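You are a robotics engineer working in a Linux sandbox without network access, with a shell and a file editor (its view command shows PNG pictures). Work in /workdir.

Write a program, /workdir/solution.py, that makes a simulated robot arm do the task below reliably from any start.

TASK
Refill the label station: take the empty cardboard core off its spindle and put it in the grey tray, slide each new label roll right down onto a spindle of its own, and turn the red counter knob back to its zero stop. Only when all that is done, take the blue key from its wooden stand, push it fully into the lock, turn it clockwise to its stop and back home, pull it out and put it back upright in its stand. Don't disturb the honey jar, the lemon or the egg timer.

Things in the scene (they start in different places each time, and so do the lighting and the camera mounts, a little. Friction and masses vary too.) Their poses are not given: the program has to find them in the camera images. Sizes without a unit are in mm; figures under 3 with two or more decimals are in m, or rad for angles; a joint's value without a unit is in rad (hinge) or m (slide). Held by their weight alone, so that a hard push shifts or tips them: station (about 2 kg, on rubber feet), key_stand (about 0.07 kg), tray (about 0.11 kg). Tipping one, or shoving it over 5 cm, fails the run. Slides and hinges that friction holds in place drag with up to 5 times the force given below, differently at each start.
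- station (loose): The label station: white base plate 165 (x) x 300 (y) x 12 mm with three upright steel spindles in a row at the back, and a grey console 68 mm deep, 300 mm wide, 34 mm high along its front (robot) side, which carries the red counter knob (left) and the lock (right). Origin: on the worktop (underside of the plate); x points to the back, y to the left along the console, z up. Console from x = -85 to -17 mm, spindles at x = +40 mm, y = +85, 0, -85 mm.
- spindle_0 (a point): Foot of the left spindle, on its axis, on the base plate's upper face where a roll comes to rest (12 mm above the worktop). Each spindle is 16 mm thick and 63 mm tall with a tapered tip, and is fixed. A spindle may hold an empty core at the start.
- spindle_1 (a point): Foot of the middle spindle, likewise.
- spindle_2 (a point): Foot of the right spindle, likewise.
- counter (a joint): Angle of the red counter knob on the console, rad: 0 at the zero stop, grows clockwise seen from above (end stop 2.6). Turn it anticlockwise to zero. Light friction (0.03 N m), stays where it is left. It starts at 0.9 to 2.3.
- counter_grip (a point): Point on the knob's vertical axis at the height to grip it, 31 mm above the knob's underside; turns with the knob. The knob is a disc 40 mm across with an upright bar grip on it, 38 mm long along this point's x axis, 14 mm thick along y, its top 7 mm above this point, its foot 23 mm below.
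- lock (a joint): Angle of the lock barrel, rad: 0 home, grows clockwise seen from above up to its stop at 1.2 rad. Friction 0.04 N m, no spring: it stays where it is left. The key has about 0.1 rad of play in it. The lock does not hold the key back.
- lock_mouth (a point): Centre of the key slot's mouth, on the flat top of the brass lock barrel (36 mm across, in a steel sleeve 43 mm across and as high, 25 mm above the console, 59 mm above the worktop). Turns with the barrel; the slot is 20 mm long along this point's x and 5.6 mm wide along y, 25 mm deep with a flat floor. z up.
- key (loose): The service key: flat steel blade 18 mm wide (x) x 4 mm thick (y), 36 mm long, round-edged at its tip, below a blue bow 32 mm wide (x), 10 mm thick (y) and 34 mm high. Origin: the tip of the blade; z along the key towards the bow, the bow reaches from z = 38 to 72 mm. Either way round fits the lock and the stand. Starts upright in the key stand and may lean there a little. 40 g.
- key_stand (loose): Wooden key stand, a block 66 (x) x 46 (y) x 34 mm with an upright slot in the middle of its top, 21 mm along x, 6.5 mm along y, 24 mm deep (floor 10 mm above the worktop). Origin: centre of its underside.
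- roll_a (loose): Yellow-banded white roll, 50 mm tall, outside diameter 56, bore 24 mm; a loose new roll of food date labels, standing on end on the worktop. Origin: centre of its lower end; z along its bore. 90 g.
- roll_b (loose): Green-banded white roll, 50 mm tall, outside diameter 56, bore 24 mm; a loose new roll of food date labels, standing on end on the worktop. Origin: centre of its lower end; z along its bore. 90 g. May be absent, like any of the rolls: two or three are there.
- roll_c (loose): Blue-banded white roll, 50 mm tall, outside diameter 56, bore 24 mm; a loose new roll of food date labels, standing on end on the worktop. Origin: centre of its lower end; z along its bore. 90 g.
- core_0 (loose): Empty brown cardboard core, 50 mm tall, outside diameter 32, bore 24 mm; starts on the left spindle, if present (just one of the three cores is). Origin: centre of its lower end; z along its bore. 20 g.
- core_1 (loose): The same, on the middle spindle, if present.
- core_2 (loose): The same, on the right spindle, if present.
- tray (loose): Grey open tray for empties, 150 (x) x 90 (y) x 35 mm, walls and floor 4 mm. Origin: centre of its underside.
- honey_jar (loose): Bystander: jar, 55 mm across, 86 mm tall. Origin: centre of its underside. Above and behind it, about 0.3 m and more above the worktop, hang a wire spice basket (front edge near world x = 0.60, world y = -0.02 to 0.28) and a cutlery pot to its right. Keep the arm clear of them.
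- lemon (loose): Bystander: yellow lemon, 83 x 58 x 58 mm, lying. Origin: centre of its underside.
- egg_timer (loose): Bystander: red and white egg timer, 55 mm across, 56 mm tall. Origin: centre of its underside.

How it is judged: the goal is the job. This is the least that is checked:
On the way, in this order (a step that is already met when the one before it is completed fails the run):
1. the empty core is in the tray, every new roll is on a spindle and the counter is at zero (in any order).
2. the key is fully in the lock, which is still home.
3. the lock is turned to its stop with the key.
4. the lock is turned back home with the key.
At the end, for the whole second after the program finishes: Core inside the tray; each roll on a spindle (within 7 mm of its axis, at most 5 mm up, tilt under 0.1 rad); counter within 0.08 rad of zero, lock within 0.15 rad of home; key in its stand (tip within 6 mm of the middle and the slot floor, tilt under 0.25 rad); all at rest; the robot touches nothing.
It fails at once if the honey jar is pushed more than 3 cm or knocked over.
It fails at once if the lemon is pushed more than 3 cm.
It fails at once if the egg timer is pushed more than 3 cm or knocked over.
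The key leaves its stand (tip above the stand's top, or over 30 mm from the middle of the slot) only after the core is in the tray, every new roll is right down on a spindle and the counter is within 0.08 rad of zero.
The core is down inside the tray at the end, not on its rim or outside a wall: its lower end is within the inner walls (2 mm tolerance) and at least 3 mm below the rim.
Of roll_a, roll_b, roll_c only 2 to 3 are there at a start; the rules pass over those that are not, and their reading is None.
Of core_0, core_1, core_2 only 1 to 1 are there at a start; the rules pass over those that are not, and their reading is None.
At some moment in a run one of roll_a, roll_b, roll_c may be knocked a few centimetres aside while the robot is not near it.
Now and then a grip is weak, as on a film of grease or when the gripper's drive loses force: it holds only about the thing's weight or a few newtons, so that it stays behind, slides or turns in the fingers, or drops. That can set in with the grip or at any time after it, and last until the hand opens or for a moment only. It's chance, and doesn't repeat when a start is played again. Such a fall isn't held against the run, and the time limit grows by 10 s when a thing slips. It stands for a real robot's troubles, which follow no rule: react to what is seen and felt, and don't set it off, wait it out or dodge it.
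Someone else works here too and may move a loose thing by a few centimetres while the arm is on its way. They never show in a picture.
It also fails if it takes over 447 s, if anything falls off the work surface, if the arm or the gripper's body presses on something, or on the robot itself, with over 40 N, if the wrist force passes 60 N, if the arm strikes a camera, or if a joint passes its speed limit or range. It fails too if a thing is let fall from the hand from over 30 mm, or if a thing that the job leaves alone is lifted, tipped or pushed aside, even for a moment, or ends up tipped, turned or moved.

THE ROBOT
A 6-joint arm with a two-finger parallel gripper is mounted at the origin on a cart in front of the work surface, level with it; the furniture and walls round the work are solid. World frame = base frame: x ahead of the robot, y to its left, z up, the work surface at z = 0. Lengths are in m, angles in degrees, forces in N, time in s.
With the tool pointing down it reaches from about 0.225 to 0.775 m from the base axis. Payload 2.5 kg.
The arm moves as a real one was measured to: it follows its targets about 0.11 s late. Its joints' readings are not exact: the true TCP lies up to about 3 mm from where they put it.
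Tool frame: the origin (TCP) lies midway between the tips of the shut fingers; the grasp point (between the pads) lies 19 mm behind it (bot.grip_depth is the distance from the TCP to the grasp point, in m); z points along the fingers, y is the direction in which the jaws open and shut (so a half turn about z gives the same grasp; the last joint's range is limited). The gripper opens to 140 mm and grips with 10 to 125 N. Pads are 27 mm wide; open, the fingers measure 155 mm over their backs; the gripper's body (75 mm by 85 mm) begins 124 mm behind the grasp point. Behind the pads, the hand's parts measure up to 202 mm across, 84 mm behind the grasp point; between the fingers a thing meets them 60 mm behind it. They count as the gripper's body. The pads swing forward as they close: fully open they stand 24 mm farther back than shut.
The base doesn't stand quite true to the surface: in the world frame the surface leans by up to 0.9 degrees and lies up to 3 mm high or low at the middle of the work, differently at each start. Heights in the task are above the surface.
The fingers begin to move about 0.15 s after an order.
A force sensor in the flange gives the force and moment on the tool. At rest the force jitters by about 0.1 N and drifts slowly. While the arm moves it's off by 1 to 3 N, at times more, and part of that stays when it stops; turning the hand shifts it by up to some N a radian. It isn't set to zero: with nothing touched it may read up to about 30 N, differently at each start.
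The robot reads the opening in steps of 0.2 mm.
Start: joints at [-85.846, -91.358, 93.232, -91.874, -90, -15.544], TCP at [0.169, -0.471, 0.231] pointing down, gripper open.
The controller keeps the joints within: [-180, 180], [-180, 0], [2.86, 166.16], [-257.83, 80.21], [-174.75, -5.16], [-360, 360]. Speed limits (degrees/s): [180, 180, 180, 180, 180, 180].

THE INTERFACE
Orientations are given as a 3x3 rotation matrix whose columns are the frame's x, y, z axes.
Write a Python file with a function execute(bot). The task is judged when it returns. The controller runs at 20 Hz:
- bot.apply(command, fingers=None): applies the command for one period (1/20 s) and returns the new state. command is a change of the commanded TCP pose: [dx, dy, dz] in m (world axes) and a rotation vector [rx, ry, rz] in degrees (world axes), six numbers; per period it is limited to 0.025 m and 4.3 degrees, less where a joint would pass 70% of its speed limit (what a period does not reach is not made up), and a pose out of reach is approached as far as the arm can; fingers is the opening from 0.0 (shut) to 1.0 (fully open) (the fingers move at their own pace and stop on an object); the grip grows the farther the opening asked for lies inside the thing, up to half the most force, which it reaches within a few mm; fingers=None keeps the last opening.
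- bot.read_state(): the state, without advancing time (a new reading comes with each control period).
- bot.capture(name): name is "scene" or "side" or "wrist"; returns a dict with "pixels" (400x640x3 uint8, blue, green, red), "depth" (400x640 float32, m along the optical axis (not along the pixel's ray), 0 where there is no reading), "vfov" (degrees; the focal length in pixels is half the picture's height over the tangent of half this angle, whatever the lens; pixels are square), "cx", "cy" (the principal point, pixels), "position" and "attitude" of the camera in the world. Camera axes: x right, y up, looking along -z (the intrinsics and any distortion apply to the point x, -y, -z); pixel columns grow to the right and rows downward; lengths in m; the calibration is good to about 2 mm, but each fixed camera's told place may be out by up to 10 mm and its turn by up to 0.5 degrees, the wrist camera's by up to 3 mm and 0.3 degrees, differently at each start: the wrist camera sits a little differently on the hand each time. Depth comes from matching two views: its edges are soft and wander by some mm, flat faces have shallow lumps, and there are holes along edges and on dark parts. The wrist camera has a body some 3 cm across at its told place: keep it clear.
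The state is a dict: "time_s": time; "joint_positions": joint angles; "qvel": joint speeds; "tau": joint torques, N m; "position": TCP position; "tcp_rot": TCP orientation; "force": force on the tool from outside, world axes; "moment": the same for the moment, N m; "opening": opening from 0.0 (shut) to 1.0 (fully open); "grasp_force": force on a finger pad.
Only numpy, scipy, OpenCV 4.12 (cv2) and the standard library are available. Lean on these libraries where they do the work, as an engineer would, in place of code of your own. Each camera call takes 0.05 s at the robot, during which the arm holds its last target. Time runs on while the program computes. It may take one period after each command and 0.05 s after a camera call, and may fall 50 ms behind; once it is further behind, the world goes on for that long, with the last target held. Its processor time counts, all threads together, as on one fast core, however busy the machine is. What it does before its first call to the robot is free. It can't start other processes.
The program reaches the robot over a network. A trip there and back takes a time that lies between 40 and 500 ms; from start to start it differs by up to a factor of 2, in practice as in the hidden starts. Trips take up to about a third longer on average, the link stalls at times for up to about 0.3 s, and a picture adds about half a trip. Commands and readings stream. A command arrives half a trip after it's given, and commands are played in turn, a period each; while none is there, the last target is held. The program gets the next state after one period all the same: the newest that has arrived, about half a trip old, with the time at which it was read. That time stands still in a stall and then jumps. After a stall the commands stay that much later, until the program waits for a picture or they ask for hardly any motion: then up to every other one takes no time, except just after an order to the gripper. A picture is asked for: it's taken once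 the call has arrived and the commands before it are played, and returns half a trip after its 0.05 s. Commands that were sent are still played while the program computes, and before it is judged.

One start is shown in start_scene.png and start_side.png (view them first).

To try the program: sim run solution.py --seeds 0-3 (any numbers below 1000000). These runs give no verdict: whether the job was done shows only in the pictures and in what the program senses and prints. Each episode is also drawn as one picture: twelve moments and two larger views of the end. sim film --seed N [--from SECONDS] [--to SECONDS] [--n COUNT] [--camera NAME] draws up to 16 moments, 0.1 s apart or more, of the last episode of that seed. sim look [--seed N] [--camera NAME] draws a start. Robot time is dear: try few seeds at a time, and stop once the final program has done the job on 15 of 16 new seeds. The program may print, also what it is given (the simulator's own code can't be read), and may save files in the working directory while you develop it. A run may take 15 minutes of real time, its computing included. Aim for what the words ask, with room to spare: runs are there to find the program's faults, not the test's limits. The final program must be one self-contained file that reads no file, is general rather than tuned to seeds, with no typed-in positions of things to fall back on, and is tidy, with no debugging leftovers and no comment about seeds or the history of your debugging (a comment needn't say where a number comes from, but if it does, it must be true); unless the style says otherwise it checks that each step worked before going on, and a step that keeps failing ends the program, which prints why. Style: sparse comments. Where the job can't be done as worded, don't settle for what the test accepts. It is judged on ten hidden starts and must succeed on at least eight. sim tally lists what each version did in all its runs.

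View /workdir/start_scene.png

View /workdir/start_side.png

```bash
cd /workdir; ls -la; sim --help; nproc; python3 -c "import sys, numpy, scipy, cv2; print(sys.version, numpy.__version__, scipy.__version__, cv2.__version__)"; pip list 2>/dev/null
```

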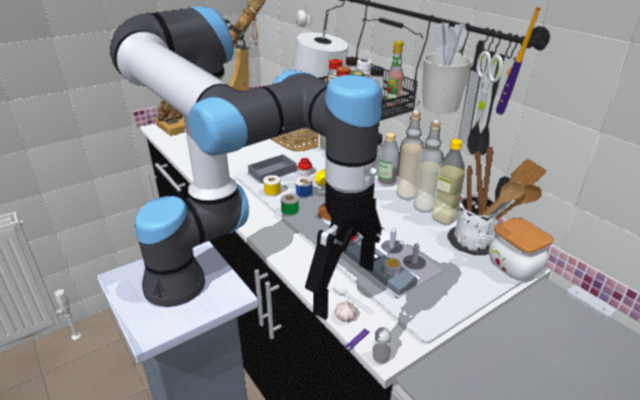

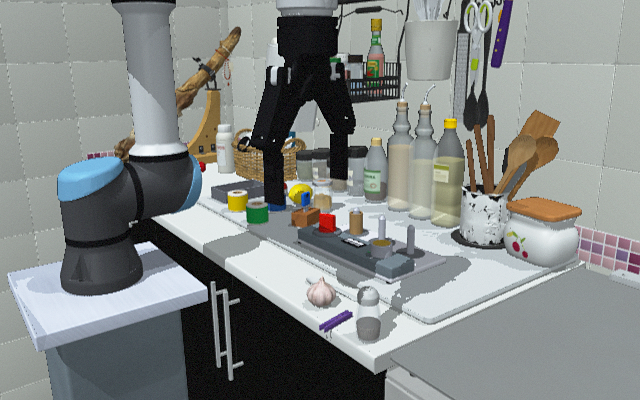

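```text
total 880
drwxr-xr-x  3 agent agent   4096 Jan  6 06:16 .
drwxr-xr-x 23 root  root    4096 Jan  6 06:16 ..
drwxr-xr-x  2 agent agent   4096 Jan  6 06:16 pics
-rw-r--r--  1 agent agent 423576 Jan  1  1970 start_scene.png
-rw-r--r--  1 agent agent 458791 Jan  1  1970 start_side.png
usage: sim [-h] {run,look,film,tally} ...

positional arguments:
  {run,look,film,tally}

options:
  -h, --help            show this help message and exit
4
3.13.15 (main, Aug  5 2026, 12:25:43) [GCC 15.3.0] 2.3.5 1.16.1 4.12.0
```

```bash
cd /workdir; for c in run look film tally; do sim $c --help; done; sim tally; time sim look --seed 1 --camera wrist; ls -la pics
```

```text
usage: sim run [-h] [--seeds SEEDS] [--film] program

positional arguments:
  program

options:
  -h, --help     show this help message and exit
  --seeds SEEDS
  --film
usage: sim look [-h] [--seed SEED] [--camera CAMERA]

options:
  -h, --help       show this help message and exit
  --seed SEED
  --camera CAMERA
usage: sim film [-h] [--seed SEED] [--from START] [--to STOP] [--n N]
                [--camera CAMERA]

options:
  -h, --help       show this help message and exit
  --seed SEED
  --from START
  --to STOP
  --n N
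  --camera CAMERA
usage: sim tally [-h] [program]

positional arguments:
  program

options:
  -h, --help  show this help message and exit
no runs yet
picture: /workdir/pics/look_1.png
total 256
drwxr-xr-x 2 agent agent   4096 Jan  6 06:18 .
drwxr-xr-x 3 agent agent   4096 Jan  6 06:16 ..
-rw-r--r-- 1 agent agent 252303 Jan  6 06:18 look_1.png

real	1m57.059s
user	0m0.052s
sys	0m0.005s
```

View /workdir/pics/look_1.png

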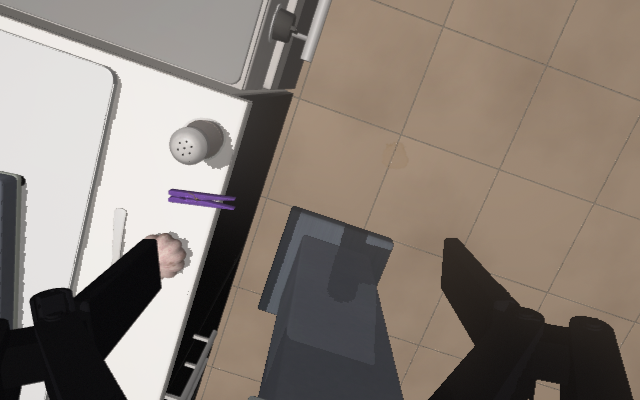

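```bash
mkdir -p /workdir/dev /workdir/data; cd /workdir; cat > dev/probe0.py <<'E'
import numpy as np, pickle, time, os
def execute(bot):
    np.set_printoptions(precision=4, suppress=True)
    s=bot.read_state(); print(s); print([a for a in dir(bot) if not a.startswith('_')], bot.grip_depth, os.getcwd())
    d={'s':s}
    for n in ('scene','side','wrist'):
        c=bot.capture(n); d[n]=c
        print(n,{k:v for k,v in c.items() if k not in('pixels','depth')}, bot.read_state()['time_s'])
    pickle.dump(d,open('/workdir/data/p0.pkl','wb'))
    for i in range(40):
        s=bot.apply([0,0,0.004 if i<10 else 0,0,0,0], 1.0 if i<15 else 0.0); print(s['time_s'],s['position'],s['force'],s['opening'],s['grasp_force'])
E
time sim run dev/probe0.py --seeds 1
```

```text
seed 1: ran (4.54 s, 0.07 s of it while the program computed)
  peaks (forces smoothed over 0.04 s; joint_speed as a share of its limit): {'wrist_N': 0.81, 'joint_speed': 0.07}
  printed:
    {'time_s': 0.0, 'joint_positions': array([-85.846 , -91.3581,  93.2317, -91.8738, -90.0002, -15.5441]), 'qvel': array([ 0.0007,  0.0151, -0.0397,  0.0025,  0.0384,  0.047 ]), 'tau': array([  0.3298, -22.5383, -23.6749,  -2.6714,   0.0642,   0.037 ]), 'position': array([ 0.1685, -0.4707,  0.2312]), 'tcp_rot': array([[ 0.3371, -0.9415, -0.    ],
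           [-0.9415, -0.3371, -0.    ],
           [ 0.    ,  0.    , -1.    ]]), 'force': array([ 1.2363, -9.2193, -4.0086]), 'moment': array([0.0254, 0.0008, 0.0159]), 'grasp_force': 0.0, 'opening': 0.9995571428571428}
    ['PlanningError', 'apply', 'capture', 'grip_depth', 'read_state'] 0.0188 /workdir
    scene {'vfov': 45.26514424230504, 'cx': 329.2379679133476, 'cy': 197.16709336673082, 'position': array([-0.2018, -0.9436,  0.8283]), 'attitude': array([[ 0.7892,  0.3332, -0.5159],
           [-0.614 ,  0.4105, -0.6742],
           [-0.0129,  0.8488,  0.5286]])} 0.3083
    side {'vfov': 40.77900136580098, 'cx': 315.4255859124781, 'cy': 195.13224721290808, 'position': array([-0.2068, -1.0246,  0.4408]), 'attitude': array([[ 0.8116,  0.1894, -0.5526],
           [-0.5838,  0.2297, -0.7787],
           [-0.0205,  0.9546,  0.297 ]])} 0.675
    wrist {'vfov': 49.66082756180663, 'cx': 322.35350379712116, 'cy': 197.40882995385954, 'position': array([ 0.1896, -0.5536,  0.4548]), 'attitude': array([[-0.9417,  0.3257,  0.0846],
           [-0.3365, -0.9117, -0.2359],
           [ 0.0003, -0.2506,  0.9681]])} 1.0167
    1.0583 [ 0.1685 -0.4707  0.2312] [ 1.3562 -9.4107 -4.0667] 0.9995571428571428 0.0
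    1.1083 [ 0.1685 -0.4707  0.2312] [ 0.952  -8.9397 -3.8899] 0.9995571428571428 0.0
    1.1417 [ 0.1685 -0.4708  0.2312] [ 0.9724 -9.3215 -4.2915] 0.9995571428571428 0.0
    1.2167 [ 0.1685 -0.4708  0.2312] [ 1.1653 -9.3627 -3.9755] 0.9995571428571428 0.0
    1.2667 [ 0.1685 -0.4706  0.2314] [ 1.1729 -9.3742 -4.5137] 0.9995571428571428 0.0
    1.3 [ 0.1685 -0.4706  0.2322] [ 1.0915 -9.1383 -3.9839] 0.9995571428571428 0.0
    1.35 [ 0.1685 -0.4706  0.2346] [ 1.3499 -9.5058 -4.4339] 0.9995571428571428 0.0
    1.4167 [ 0.1685 -0.4707  0.2391] [ 1.7241 -8.8853 -4.6234] 0.9995571428571428 0.0
    1.4667 [ 0.1685 -0.4707  0.2429] [ 1.6997 -8.5742 -4.7541] 0.9995571428571428 0.0
    1.5167 [ 0.1685 -0.4708  0.2468] [ 1.3471 -9.1395 -3.8345] 0.9995571428571428 0.0
    1.5417 [ 0.1685 -0.4708  0.2486] [ 2.1347 -8.5279 -4.0109] 0.9995571428571428 0.0
    1.5833 [ 0.1685 -0.4708  0.2517] [ 1.4164 -8.4879 -4.7953] 0.9995571428571428 0.0
    1.6667 [ 0.1685 -0.4708  0.2582] [ 1.1481 -8.6849 -4.677 ] 0.9995571428571428 0.0
    1.7167 [ 0.1685 -0.4708  0.2622] [ 1.1733 -9.088  -4.2787] 0.9995571428571428 0.0
    1.7583 [ 0.1685 -0.4708  0.2655] [ 0.7311 -9.2804 -4.0765] 0.9995571428571428 0.0
    1.8083 [ 0.1686 -0.4709  0.2687] [ 0.7848 -8.2783 -3.3402] 0.9995571428571428 0.0
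    1.8667 [ 0.1686 -0.4709  0.2704] [ 0.6199 -8.5847 -3.4671] 0.9995571428571428 0.0
    1.9167 [ 0.1685 -0.4708  0.2709] [ 0.9811 -9.1259 -4.159 ] 0.9995571428571428 0.0
    1.9667 [ 0.1685 -0.4708  0.2711] [ 1.1713 -8.7874 -3.9318] 0.9995571428571428 0.0
    2.0167 [ 0.1685 -0.4708  0.2712] [ 1.3296 -8.7385 -3.7536] 0.9995571428571428 0.0
    2.0667 [ 0.1685 -0.4708  0.2712] [ 0.9652 -8.8266 -4.0289] 0.9995571428571428 0.0
    2.1 [ 0.1685 -0.4708  0.2712] [ 1.4352 -8.9078 -3.4712] 0.9995571428571428 0.0
    2.1667 [ 0.1685 -0.4708  0.2712] [ 1.3468 -8.9312 -4.455 ] 0.9438285714285714 0.0
    2.2167 [ 0.1685 -0.4707  0.2712] [ 1.14   -9.4158 -4.5041] 0.8548999999999999 0.0
    2.2667 [ 0.1685 -0.4707  0.2712] [ 1.3486 -9.1782 -4.2701] 0.7659714285714285 0.0
    2.3167 [ 0.1685 -0.4707  0.2712] [ 1.4765 -8.7243 -4.284 ] 0.6770428571428571 0.0
    2.3583 [ 0.1685 -0.4707  0.2712] [ 1.3436 -9.1892 -4.0848] 0.6023428571428571 0.0
    2.4167 [ 0.1685 -0.4707  0.2712] [ 1.3355 -8.9703 -4.2933] 0.498 0.0
    2.4583 [ 0.1685 -0.4708  0.2712] [ 1.1066 -8.9273 -4.289 ] 0.4232999999999999 0.0
    2.5083 [ 0.1685 -0.4707  0.2712] [ 1.1157 -8.7751 -4.2783] 0.33437142857142854 0.0
    2.5583 [ 0.1685 -0.4707  0.2712] [ 1.2089 -8.7644 -4.2434] 0.2454428571428571 0.0
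    2.6167 [ 0.1685 -0.4708  0.2712] [ 1.3039 -8.9822 -3.9968] 0.1411 0.0
    2.6667 [ 0.1685 -0.4707  0.2712] [ 1.2876 -8.9715 -4.2386] 0.05217142857142856 0.0
    2.7083 [ 0.1685 -0.4707  0.2712] [ 1.2328 -9.0151 -3.8753] 0.0035571428571428564 0.0
    2.7583 [ 0.1685 -0.4707  0.2712] [ 1.1464 -9.032  -4.0544] 0.0 0.0
    2.8083 [ 0.1685 -0.4707  0.2712] [ 1.3298 -8.8522 -4.0086] 0.0 0.0
    2.8583 [ 0.1685 -0.4707  0.2712] [ 1.0723 -8.763  -4.6178] 0.0 0.0
    2.9083 [ 0.1685 -0.4707  0.2712] [ 1.2089 -9.0676 -4.1212] 0.0 0.0
    2.9583 [ 0.1685 -0.4707  0.2712] [ 0.9973 -8.8573 -3.9898] 0.0 0.0
    3.0167 [ 0.1685 -0.4707  0.2712] [ 1.348  -8.6988 -4.2681] 0.0 0.0
seed 1 drawn, picture: /workdir/pics/film_1_1.png
1 run

real	2m52.733s
user	0m0.273s
sys	0m0.528s
```

```bash
cd /workdir; cat > dev/util.py <<'E'
import numpy as np, cv2, pickle
def cloud(c):
    d=c['depth']; h,w=d.shape; f=h/2/np.tan(np.radians(c['vfov']/2))
    u,v=np.meshgrid(np.arange(w),np.arange(h))
    P=np.stack([(u-c['cx'])/f*d,-(v-c['cy'])/f*d,-d],-1)
    return P@np.array(c['attitude']).T+c['position'], d>0
def top(cs,x=(0.1,0.95),y=(-0.7,0.7),res=0.0015,zmax=0.2,zmin=-0.03):
    H=int((x[1]-x[0])/res);W=int((y[1]-y[0])/res)
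    im=np.zeros((H,W,3),np.uint8); Z=np.full((H,W),zmin)
    P=[];C=[]
    for c in cs:
        p,m=cloud(c); m&=(p[...,2]<zmax)&(p[...,2]>zmin); P.append(p[m]);C.append(c['pixels'][m])
    P=np.concatenate(P);C=np.concatenate(C);o=np.argsort(P[:,2]);P=P[o];C=C[o]
    r=((x[1]-P[:,0])/res).astype(int);q=((y[1]-P[:,1])/res).astype(int);k=(r>=0)&(r<H)&(q>=0)&(q<W)
    im[r[k],q[k]]=C[k];Z[r[k],q[k]]=P[k,2]
    zi=cv2.applyColorMap(((Z-zmin)/(zmax-zmin)*255).astype(np.uint8),cv2.COLORMAP_TURBO)
    for a in (im,zi):
        for xx in np.arange(np.ceil(x[0]*10)/10,x[1],.1):
            rr=int((x[1]-xx)/res);cv2.line(a,(0,rr),(8,rr),(0,255,0));cv2.putText(a,'%.1f'%xx,(10,rr+4),0,.4,(0,255,0))
        for yy in np.arange(np.ceil(y[0]*10)/10,y[1],.1):
            qq=int((y[1]-yy)/res);cv2.line(a,(qq,0),(qq,8),(0,255,0));cv2.putText(a,'%.1f'%yy,(qq-10,20),0,.4,(0,255,0))
    return im,zi
E
python3 -c "
import sys;sys.path.insert(0,'dev')
from util import *
d=pickle.load(open('data/p0.pkl','rb'))
a,b=top([d['scene'],d['side'],d['wrist']],res=0.002,zmax=0.5)
a2,b2=top([d['scene'],d['side'],d['wrist']],res=0.002,zmax=0.12)
cv2.imwrite('pics/t.png',np.vstack([np.hstack([a,b]),np.hstack([a2,b2])]))
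"
```

View /workdir/pics/t.png

View /workdir/pics/film_1_1.png

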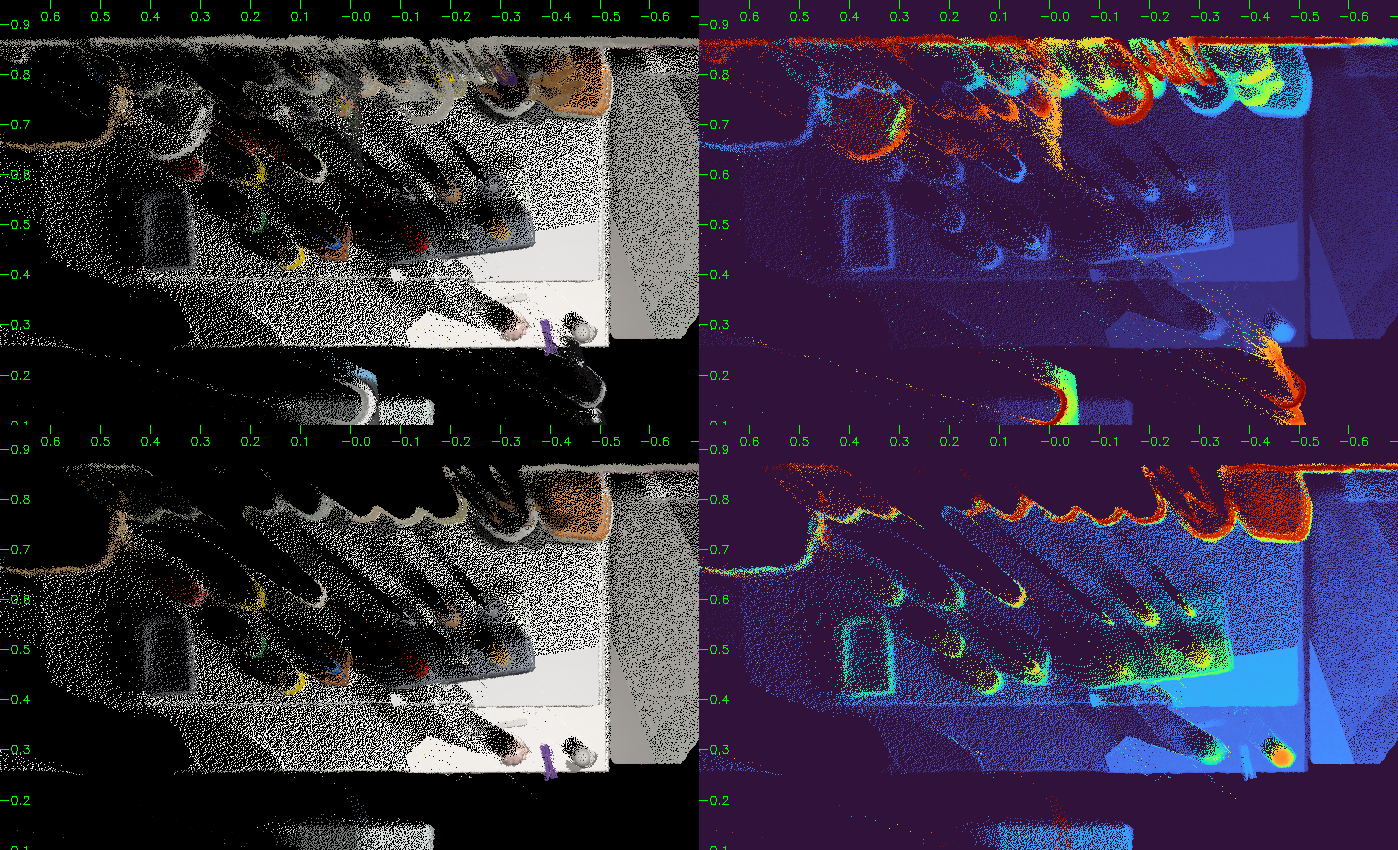

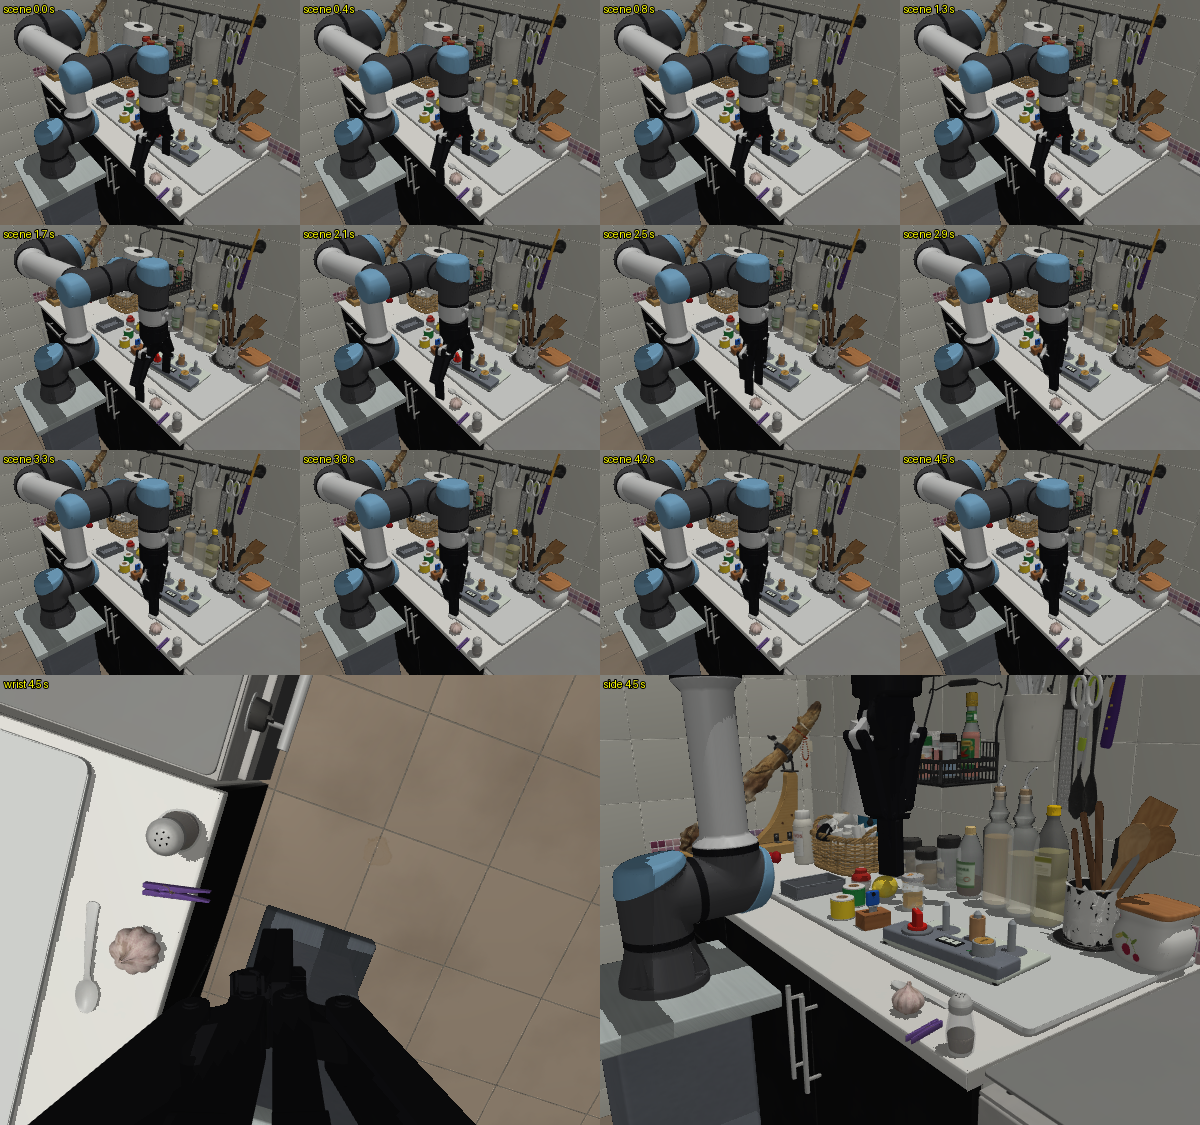

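```bash
cd /workdir; cat > dev/probe1.py <<'E'
import numpy as np, pickle, time, os
from scipy.spatial.transform import Rotation as Ro
def down(yaw):
    c,s=np.cos(np.radians(yaw)),np.sin(np.radians(yaw))
    return np.array([[c,s,0],[s,-c,0],[0,0,-1.]])
def execute(bot):
    np.set_printoptions(precision=4, suppress=True, linewidth=200)
    s=bot.read_state(); P=[np.array(s['position']), -70.3]
    R=[np.array(s['tcp_rot'])]
    log=[]; shots=[]
    def go(p,yaw,f=None):
        p=np.array(p); n=int(max(np.linalg.norm(p-P[0])/0.012,abs(yaw-P[1])/2.5,4)*1.5)+1
        p0,y0=P
        for i in range(1,n+1):
            t=i/n; t=t*t*(3-2*t)
            q=p0+(p-p0)*t; y=y0+(yaw-y0)*t; Rn=down(y)
            log.append(bot.apply(np.r_[q-P[0],Ro.from_matrix(Rn@R[0].T).as_rotvec(degrees=True)],f)); P[0]=q;P[1]=y;R[0]=Rn
        for i in range(12): log.append(bot.apply(np.zeros(6),f))
    def shot(n='wrist'):
        t=time.time(); c=bot.capture(n); c['state']=bot.read_state(); c['cmd']=(P[0].copy(),P[1]); c['name']=n; shots.append(c)
        s=c['state']; print(round(time.time()-t,2),s['time_s'],s['position']-P[0],s['joint_positions'],s['force'],s['moment'])
    go([0.42,-0.35,0.23],-180)
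    go([0.49,-0.22,0.21],-180);shot();shot()
    go([0.49,0.05,0.21],-180);shot()
    go([0.49,0.3,0.21],-180);shot();shot('scene');shot('side')
    go([0.49,0.3,0.12],-180);shot()
    go([0.49,0.15,0.12],-180);shot()
    go([0.47,0.02,0.12],-180);shot()
    go([0.47,0.02,0.12],-90);shot()
    go([0.5,-0.22,0.11],-90);shot()
    go([0.5,-0.22,0.11],0);shot()
    go([0.5,-0.22,0.11],-180);shot()
    go([0.5,-0.22,0.11],-270);shot()
    go([0.5,-0.28,0.10],-180,0.5);shot()
    go([0.5,-0.28,0.10],-180,0.07);shot()
    go([0.5,-0.15,0.10],-180,0.0);shot()
    pickle.dump((shots,log),open('/workdir/data/p1_%d.pkl'%(abs(shots[0]['cx'])*1000),'wb'))
E
time sim run dev/probe1.py --seeds 1-3; ls data
```

```text
seed 1: ran (46.46 s, 0.63 s of it while the program computed)
  peaks (forces smoothed over 0.04 s; joint_speed as a share of its limit): {'wrist_N': 1.35, 'joint_speed': 0.36}; upsets: ['roll_b knocked at 44.1 s']
  printed:
    151.88 5.8083 [-0.  0.  0.] [-38.6258 -86.0152  90.8596 -94.8447 -90.0002 141.3739] [-9.3001 -5.0617 -3.3367] [-0.0444 -0.0108  0.1213]
    3.12 6.15 [-0. -0.  0.] [-38.6258 -86.0152  90.859  -94.8447 -90.0002 141.3739] [-9.2298 -5.0331 -3.2574] [-0.0394 -0.012   0.1272]
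    3.36 8.8583 [-0.  0. -0.] [ -9.9605 -92.2347  97.1837 -94.9478 -89.9995 170.0392] [-9.3788 -5.6374 -3.9742] [-0.0513 -0.0259  0.1369]
    2.35 11.4583 [-0.  0. -0.] [ 17.9897 -80.8269  85.0258 -94.1984 -89.9995 197.9895] [-8.5347 -5.5097 -3.813 ] [-0.0509 -0.0256  0.138 ]
    5.53 11.7833 [-0.  0.  0.] [ 17.9897 -80.8276  85.0258 -94.1984 -89.9995 197.9895] [-8.4168 -5.8645 -4.1657] [-0.051  -0.021   0.1282]
    6.73 12.2167 [-0.  0. -0.] [ 17.9897 -80.8276  85.0265 -94.1984 -89.9995 197.9895] [-8.213  -5.6346 -4.0037] [-0.0483 -0.0205  0.1371]
    3.29 13.8 [ 0. -0.  0.] [  17.989   -78.578    95.7467 -107.1697  -90.0002  197.9895] [-9.199  -5.2412 -3.3317] [-0.0404 -0.02    0.136 ]
    3.21 15.725 [-0. -0. -0.] [   1.8619  -86.953   105.3229 -108.3688  -90.0002  181.8616] [-9.0788 -6.0594 -3.9845] [-0.0521 -0.0255  0.1322]
    2.33 17.5583 [-0. -0.  0.] [ -14.1133  -92.8412  111.2221 -108.3812  -90.0002  165.8871] [-9.5508 -5.4429 -3.9727] [-0.0511 -0.0232  0.1326]
    3.57 21.2917 [-0. -0. -0.] [ -14.1133  -92.8405  111.2221 -108.3812  -90.0002   75.8869] [ -0.1879 -10.647   -3.1624] [-0.0052 -0.0244  0.0412]
    3.32 23.9417 [ 0. -0. -0.] [ -37.9493  -81.9215  101.2767 -109.3554  -90.0002   52.0509] [ 0.3476 -9.6438 -4.0878] [ 0.0109 -0.0204  0.0458]
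    5.74 27.7417 [-0. -0. -0.] [ -37.95    -81.9215  101.2774 -109.3554  -90.0002  -37.9493] [ 3.8218 -1.4656 -4.0053] [ 0.009   0.0504 -0.0059]
    2.89 34.15 [0. 0. 0.] [ -37.9493  -81.9222  101.2767 -109.3554  -89.9995  142.0511] [-9.5447 -5.3707 -4.2571] [-0.0549 -0.019   0.1335]
    2.66 37.85 [-0.  0. -0.] [ -37.9493  -81.9208  101.2774 -109.3554  -90.0002  232.0507] [-4.504   3.2015 -4.1345] [-0.054   0.0405  0.0829]
    5.39 41.6083 [0. 0. 0.] [ -42.7718  -77.9062   98.004  -110.098   -89.9995  137.2287] [-8.77   -5.3107 -3.4273] [-0.0444 -0.0149  0.1306]
    2.56 42.9083 [-0. -0.  0.] [ -42.7718  -77.9062   98.0033 -110.0973  -90.0002  137.228 ] [-8.6317 -5.3573 -3.5209] [-0.0443 -0.0168  0.1296]
    1.73 44.7417 [-0.  0. -0.] [ -31.5736  -84.6978  105.9864 -111.2874  -89.9995  148.4268] [-8.9011 -5.7236 -4.0062] [-0.0518 -0.0196  0.1376]
seed 2: ran (51.98 s, 2.0 s of it while the program computed)
  peaks (forces smoothed over 0.04 s; joint_speed as a share of its limit): {'wrist_N': 1.34, 'joint_speed': 0.36}; upsets: ['roll_a was moved 19 mm at 16.1 s']
  printed:
    119.53 5.85 [-0.  0.  0.] [-38.6258 -86.0145  90.8583 -94.8426 -89.9995 141.3739] [ -4.7906  -4.7815 -13.0891] [-0.1643 -0.0261  0.0576]
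    2.97 6.5083 [-0. -0.  0.] [-38.6272 -86.0145  90.8583 -94.8433 -90.0002 141.3739] [ -4.8277  -4.3752 -12.8796] [-0.1666 -0.0223  0.0648]
    4.59 9.4583 [-0. -0.  0.] [ -9.9612 -92.2354  97.1824 -94.9451 -89.9995 170.0392] [ -3.8997  -4.4177 -13.3703] [-0.1754 -0.0173  0.0446]
    3.34 12.2583 [-0. -0.  0.] [ 17.989  -80.8283  85.0258 -94.1977 -90.0002 197.9901] [ -4.0725  -4.6602 -13.3409] [-0.1777 -0.0191  0.0529]
    4.52 12.8167 [-0. -0.  0.] [ 17.989  -80.8283  85.0258 -94.197  -89.9995 197.9901] [ -4.1097  -4.5362 -13.5986] [-0.1695 -0.0274  0.0437]
    5.16 13.4417 [-0. -0.  0.] [ 17.989  -80.8276  85.0258 -94.1977 -89.9995 197.9901] [ -3.8988  -4.5107 -13.5424] [-0.1648 -0.0294  0.0546]
    4.54 15.2583 [-0. -0.  0.] [  17.989   -78.5793   95.7474 -107.1676  -89.9995  197.9895] [ -4.2404  -3.526  -13.176 ] [-0.1758 -0.0155  0.051 ]
    2.9 17.425 [-0. -0.  0.] [   1.8612  -86.9551  105.3222 -108.3674  -89.9995  181.8616] [ -4.9337  -4.5779 -13.7779] [-0.1721 -0.0179  0.0644]
    4.64 19.55 [-0. -0. -0.] [ -14.114   -92.8419  111.2228 -108.3798  -89.9995  165.8864] [ -4.4521  -3.1735 -13.3899] [-0.1857 -0.0061  0.0548]
    2.89 23.4917 [-0. -0. -0.] [ -14.114   -92.8419  111.2228 -108.3805  -90.0002   75.8862] [ -0.9366  -4.1169 -12.8281] [ 0.0132 -0.2117  0.0636]
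    4.37 26.3333 [-0. -0.  0.] [ -37.95    -81.9222  101.2767 -109.3547  -90.0002   52.0509] [ -1.0132  -4.1378 -13.1586] [ 0.0111 -0.2111  0.0606]
    4.39 30.3417 [-0. -0.  0.] [ -37.9507  -81.9229  101.2774 -109.3547  -89.9995  -37.9493] [ -1.2364  -0.6999 -12.9225] [ 0.2065 -0.0269 -0.0222]
    4.52 37.1667 [ 0. -0.  0.] [ -37.95    -81.9222  101.2753 -109.3533  -89.9995  142.0504] [ -5.0989  -3.6601 -13.3421] [-0.1705 -0.0296  0.0766]
    3.58 41.1417 [-0. -0.  0.] [ -37.9507  -81.9229  101.2767 -109.354   -89.9988  232.0493] [ -4.9349  -0.1209 -13.7823] [ 0.0233  0.1606 -0.0059]
    3.2 45.1667 [ 0. -0.  0.] [ -42.7718  -77.9062   98.0026 -110.0966  -89.9995  137.228 ] [ -4.5902  -4.1896 -13.2686] [-0.1606 -0.0193  0.0663]
    2.67 46.7167 [-0. -0.  0.] [ -42.7724  -77.9055   98.0026 -110.0966  -90.0002  137.2273] [ -4.7098  -4.0164 -13.4614] [-0.1743 -0.0197  0.072 ]
    2.8 48.8667 [-0. -0.  0.] [ -31.5743  -84.6992  105.985  -111.2861  -90.0002  148.4261] [ -4.1805  -4.5436 -13.2959] [-0.1743 -0.0179  0.0651]
seed 3: ran (49.68 s, 0.88 s of it while the program computed)
  peaks (forces smoothed over 0.04 s; joint_speed as a share of its limit): {'wrist_N': 1.52, 'joint_speed': 0.36}; upsets: ['roll_a was moved 25 mm at 7.8 s', 'roll_c knocked at 36.8 s']
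  printed:
    147.57 5.8333 [-0.  0.  0.] [-38.6265 -86.0152  90.8596 -94.844  -89.9988 141.3732] [ 4.2074 -3.2844 -0.358 ] [-0.0405 -0.0578  0.013 ]
    2.79 6.3583 [-0.  0. -0.] [-38.6272 -86.0152  90.8603 -94.8447 -89.9981 141.3725] [ 4.0804 -3.205  -0.4113] [-0.0406 -0.0562  0.0259]
    12.01 9.3333 [-0.  0.  0.] [ -9.9605 -92.2361  97.1837 -94.9485 -89.9995 170.0385] [ 4.0403 -3.0558 -0.1837] [-0.0397 -0.0582  0.015 ]
    4.38 12.1167 [-0.  0. -0.] [ 17.9897 -80.8283  85.0272 -94.1991 -89.9995 197.9895] [ 3.4178 -3.1652 -0.2901] [-0.0448 -0.0567  0.0184]
    6.21 12.6833 [-0. -0. -0.] [ 17.989  -80.8283  85.0279 -94.1991 -90.0002 197.9895] [ 3.48   -3.4804 -0.6375] [-0.0319 -0.0551  0.018 ]
    5.38 13.225 [-0. -0. -0.] [ 17.989  -80.8283  85.0272 -94.1991 -89.9988 197.9888] [ 3.4546 -3.2064 -0.2172] [-0.0447 -0.0446  0.0251]
    2.39 14.9667 [-0.  0. -0.] [  17.9897  -78.578    95.7481 -107.1704  -89.9995  197.9888] [ 3.6648 -3.5177  0.1009] [-0.0459 -0.0615  0.0205]
    2.25 17.0667 [-0. -0.  0.] [   1.8612  -86.9551  105.3243 -108.3702  -89.9995  181.8609] [ 3.5127 -3.1843  0.0819] [-0.0429 -0.043   0.0134]
    2.3 19.0583 [-0. -0. -0.] [ -14.114   -92.8412  111.2235 -108.3818  -89.9995  165.8871] [ 4.6371 -3.9367 -0.0523] [-0.049  -0.0623  0.0175]
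    5.0 22.9417 [-0. -0. -0.] [ -14.114   -92.8412  111.2228 -108.3805  -89.9995   75.8869] [ 4.9767 -0.039   0.8375] [-0.009  -0.0641  0.0448]
    3.76 25.6333 [-0. -0. -0.] [ -37.95    -81.9215  101.2767 -109.3547  -90.0002   52.0502] [4.8382 0.2234 0.1709] [ 0.006  -0.0613  0.0325]
    3.91 29.55 [-0. -0.  0.] [ -37.9493  -81.9222  101.2774 -109.3561  -90.0002  -37.9493] [ 2.6889  0.5186 -0.2084] [ 0.0081 -0.0329  0.006 ]
    2.78 36.1583 [-0.  0. -0.] [ -37.95    -81.9222  101.2774 -109.354   -89.9995  142.0504] [ 3.7982 -3.248   0.8818] [-0.0414 -0.0525  0.0213]
    2.39 40.025 [-0. -0. -0.] [ -37.9507  -81.9229  101.2788 -109.3561  -89.9995  232.05  ] [ 1.4127 -1.4997  0.5799] [-0.0124 -0.02   -0.0105]
    3.28 43.9833 [-0. -0. -0.] [ -42.7724  -77.9062   98.0047 -110.098   -89.9995  137.228 ] [ 3.5426 -2.6645  1.2385] [-0.0353 -0.0404  0.0179]
    4.4 45.85 [-0. -0. -0.] [ -42.7731  -77.9062   98.0047 -110.098   -89.9988  137.228 ] [ 3.7728 -2.874   0.9848] [-0.0404 -0.0412  0.0157]
    2.17 47.8333 [-0.  0. -0.] [ -31.5743  -84.6999  105.9878 -111.2874  -89.9995  148.4261] [ 3.8341 -3.9201  0.0462] [-0.0565 -0.0478  0.0274]
seed 1 drawn, picture: /workdir/pics/film_4_1.png
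seed 2 drawn, picture: /workdir/pics/film_4_2.png
seed 3 drawn, picture: /workdir/pics/film_4_3.png
3 run
p0.pkl
p1_322353.pkl

real	6m46.398s
user	0m0.054s
sys	0m0.054s
```

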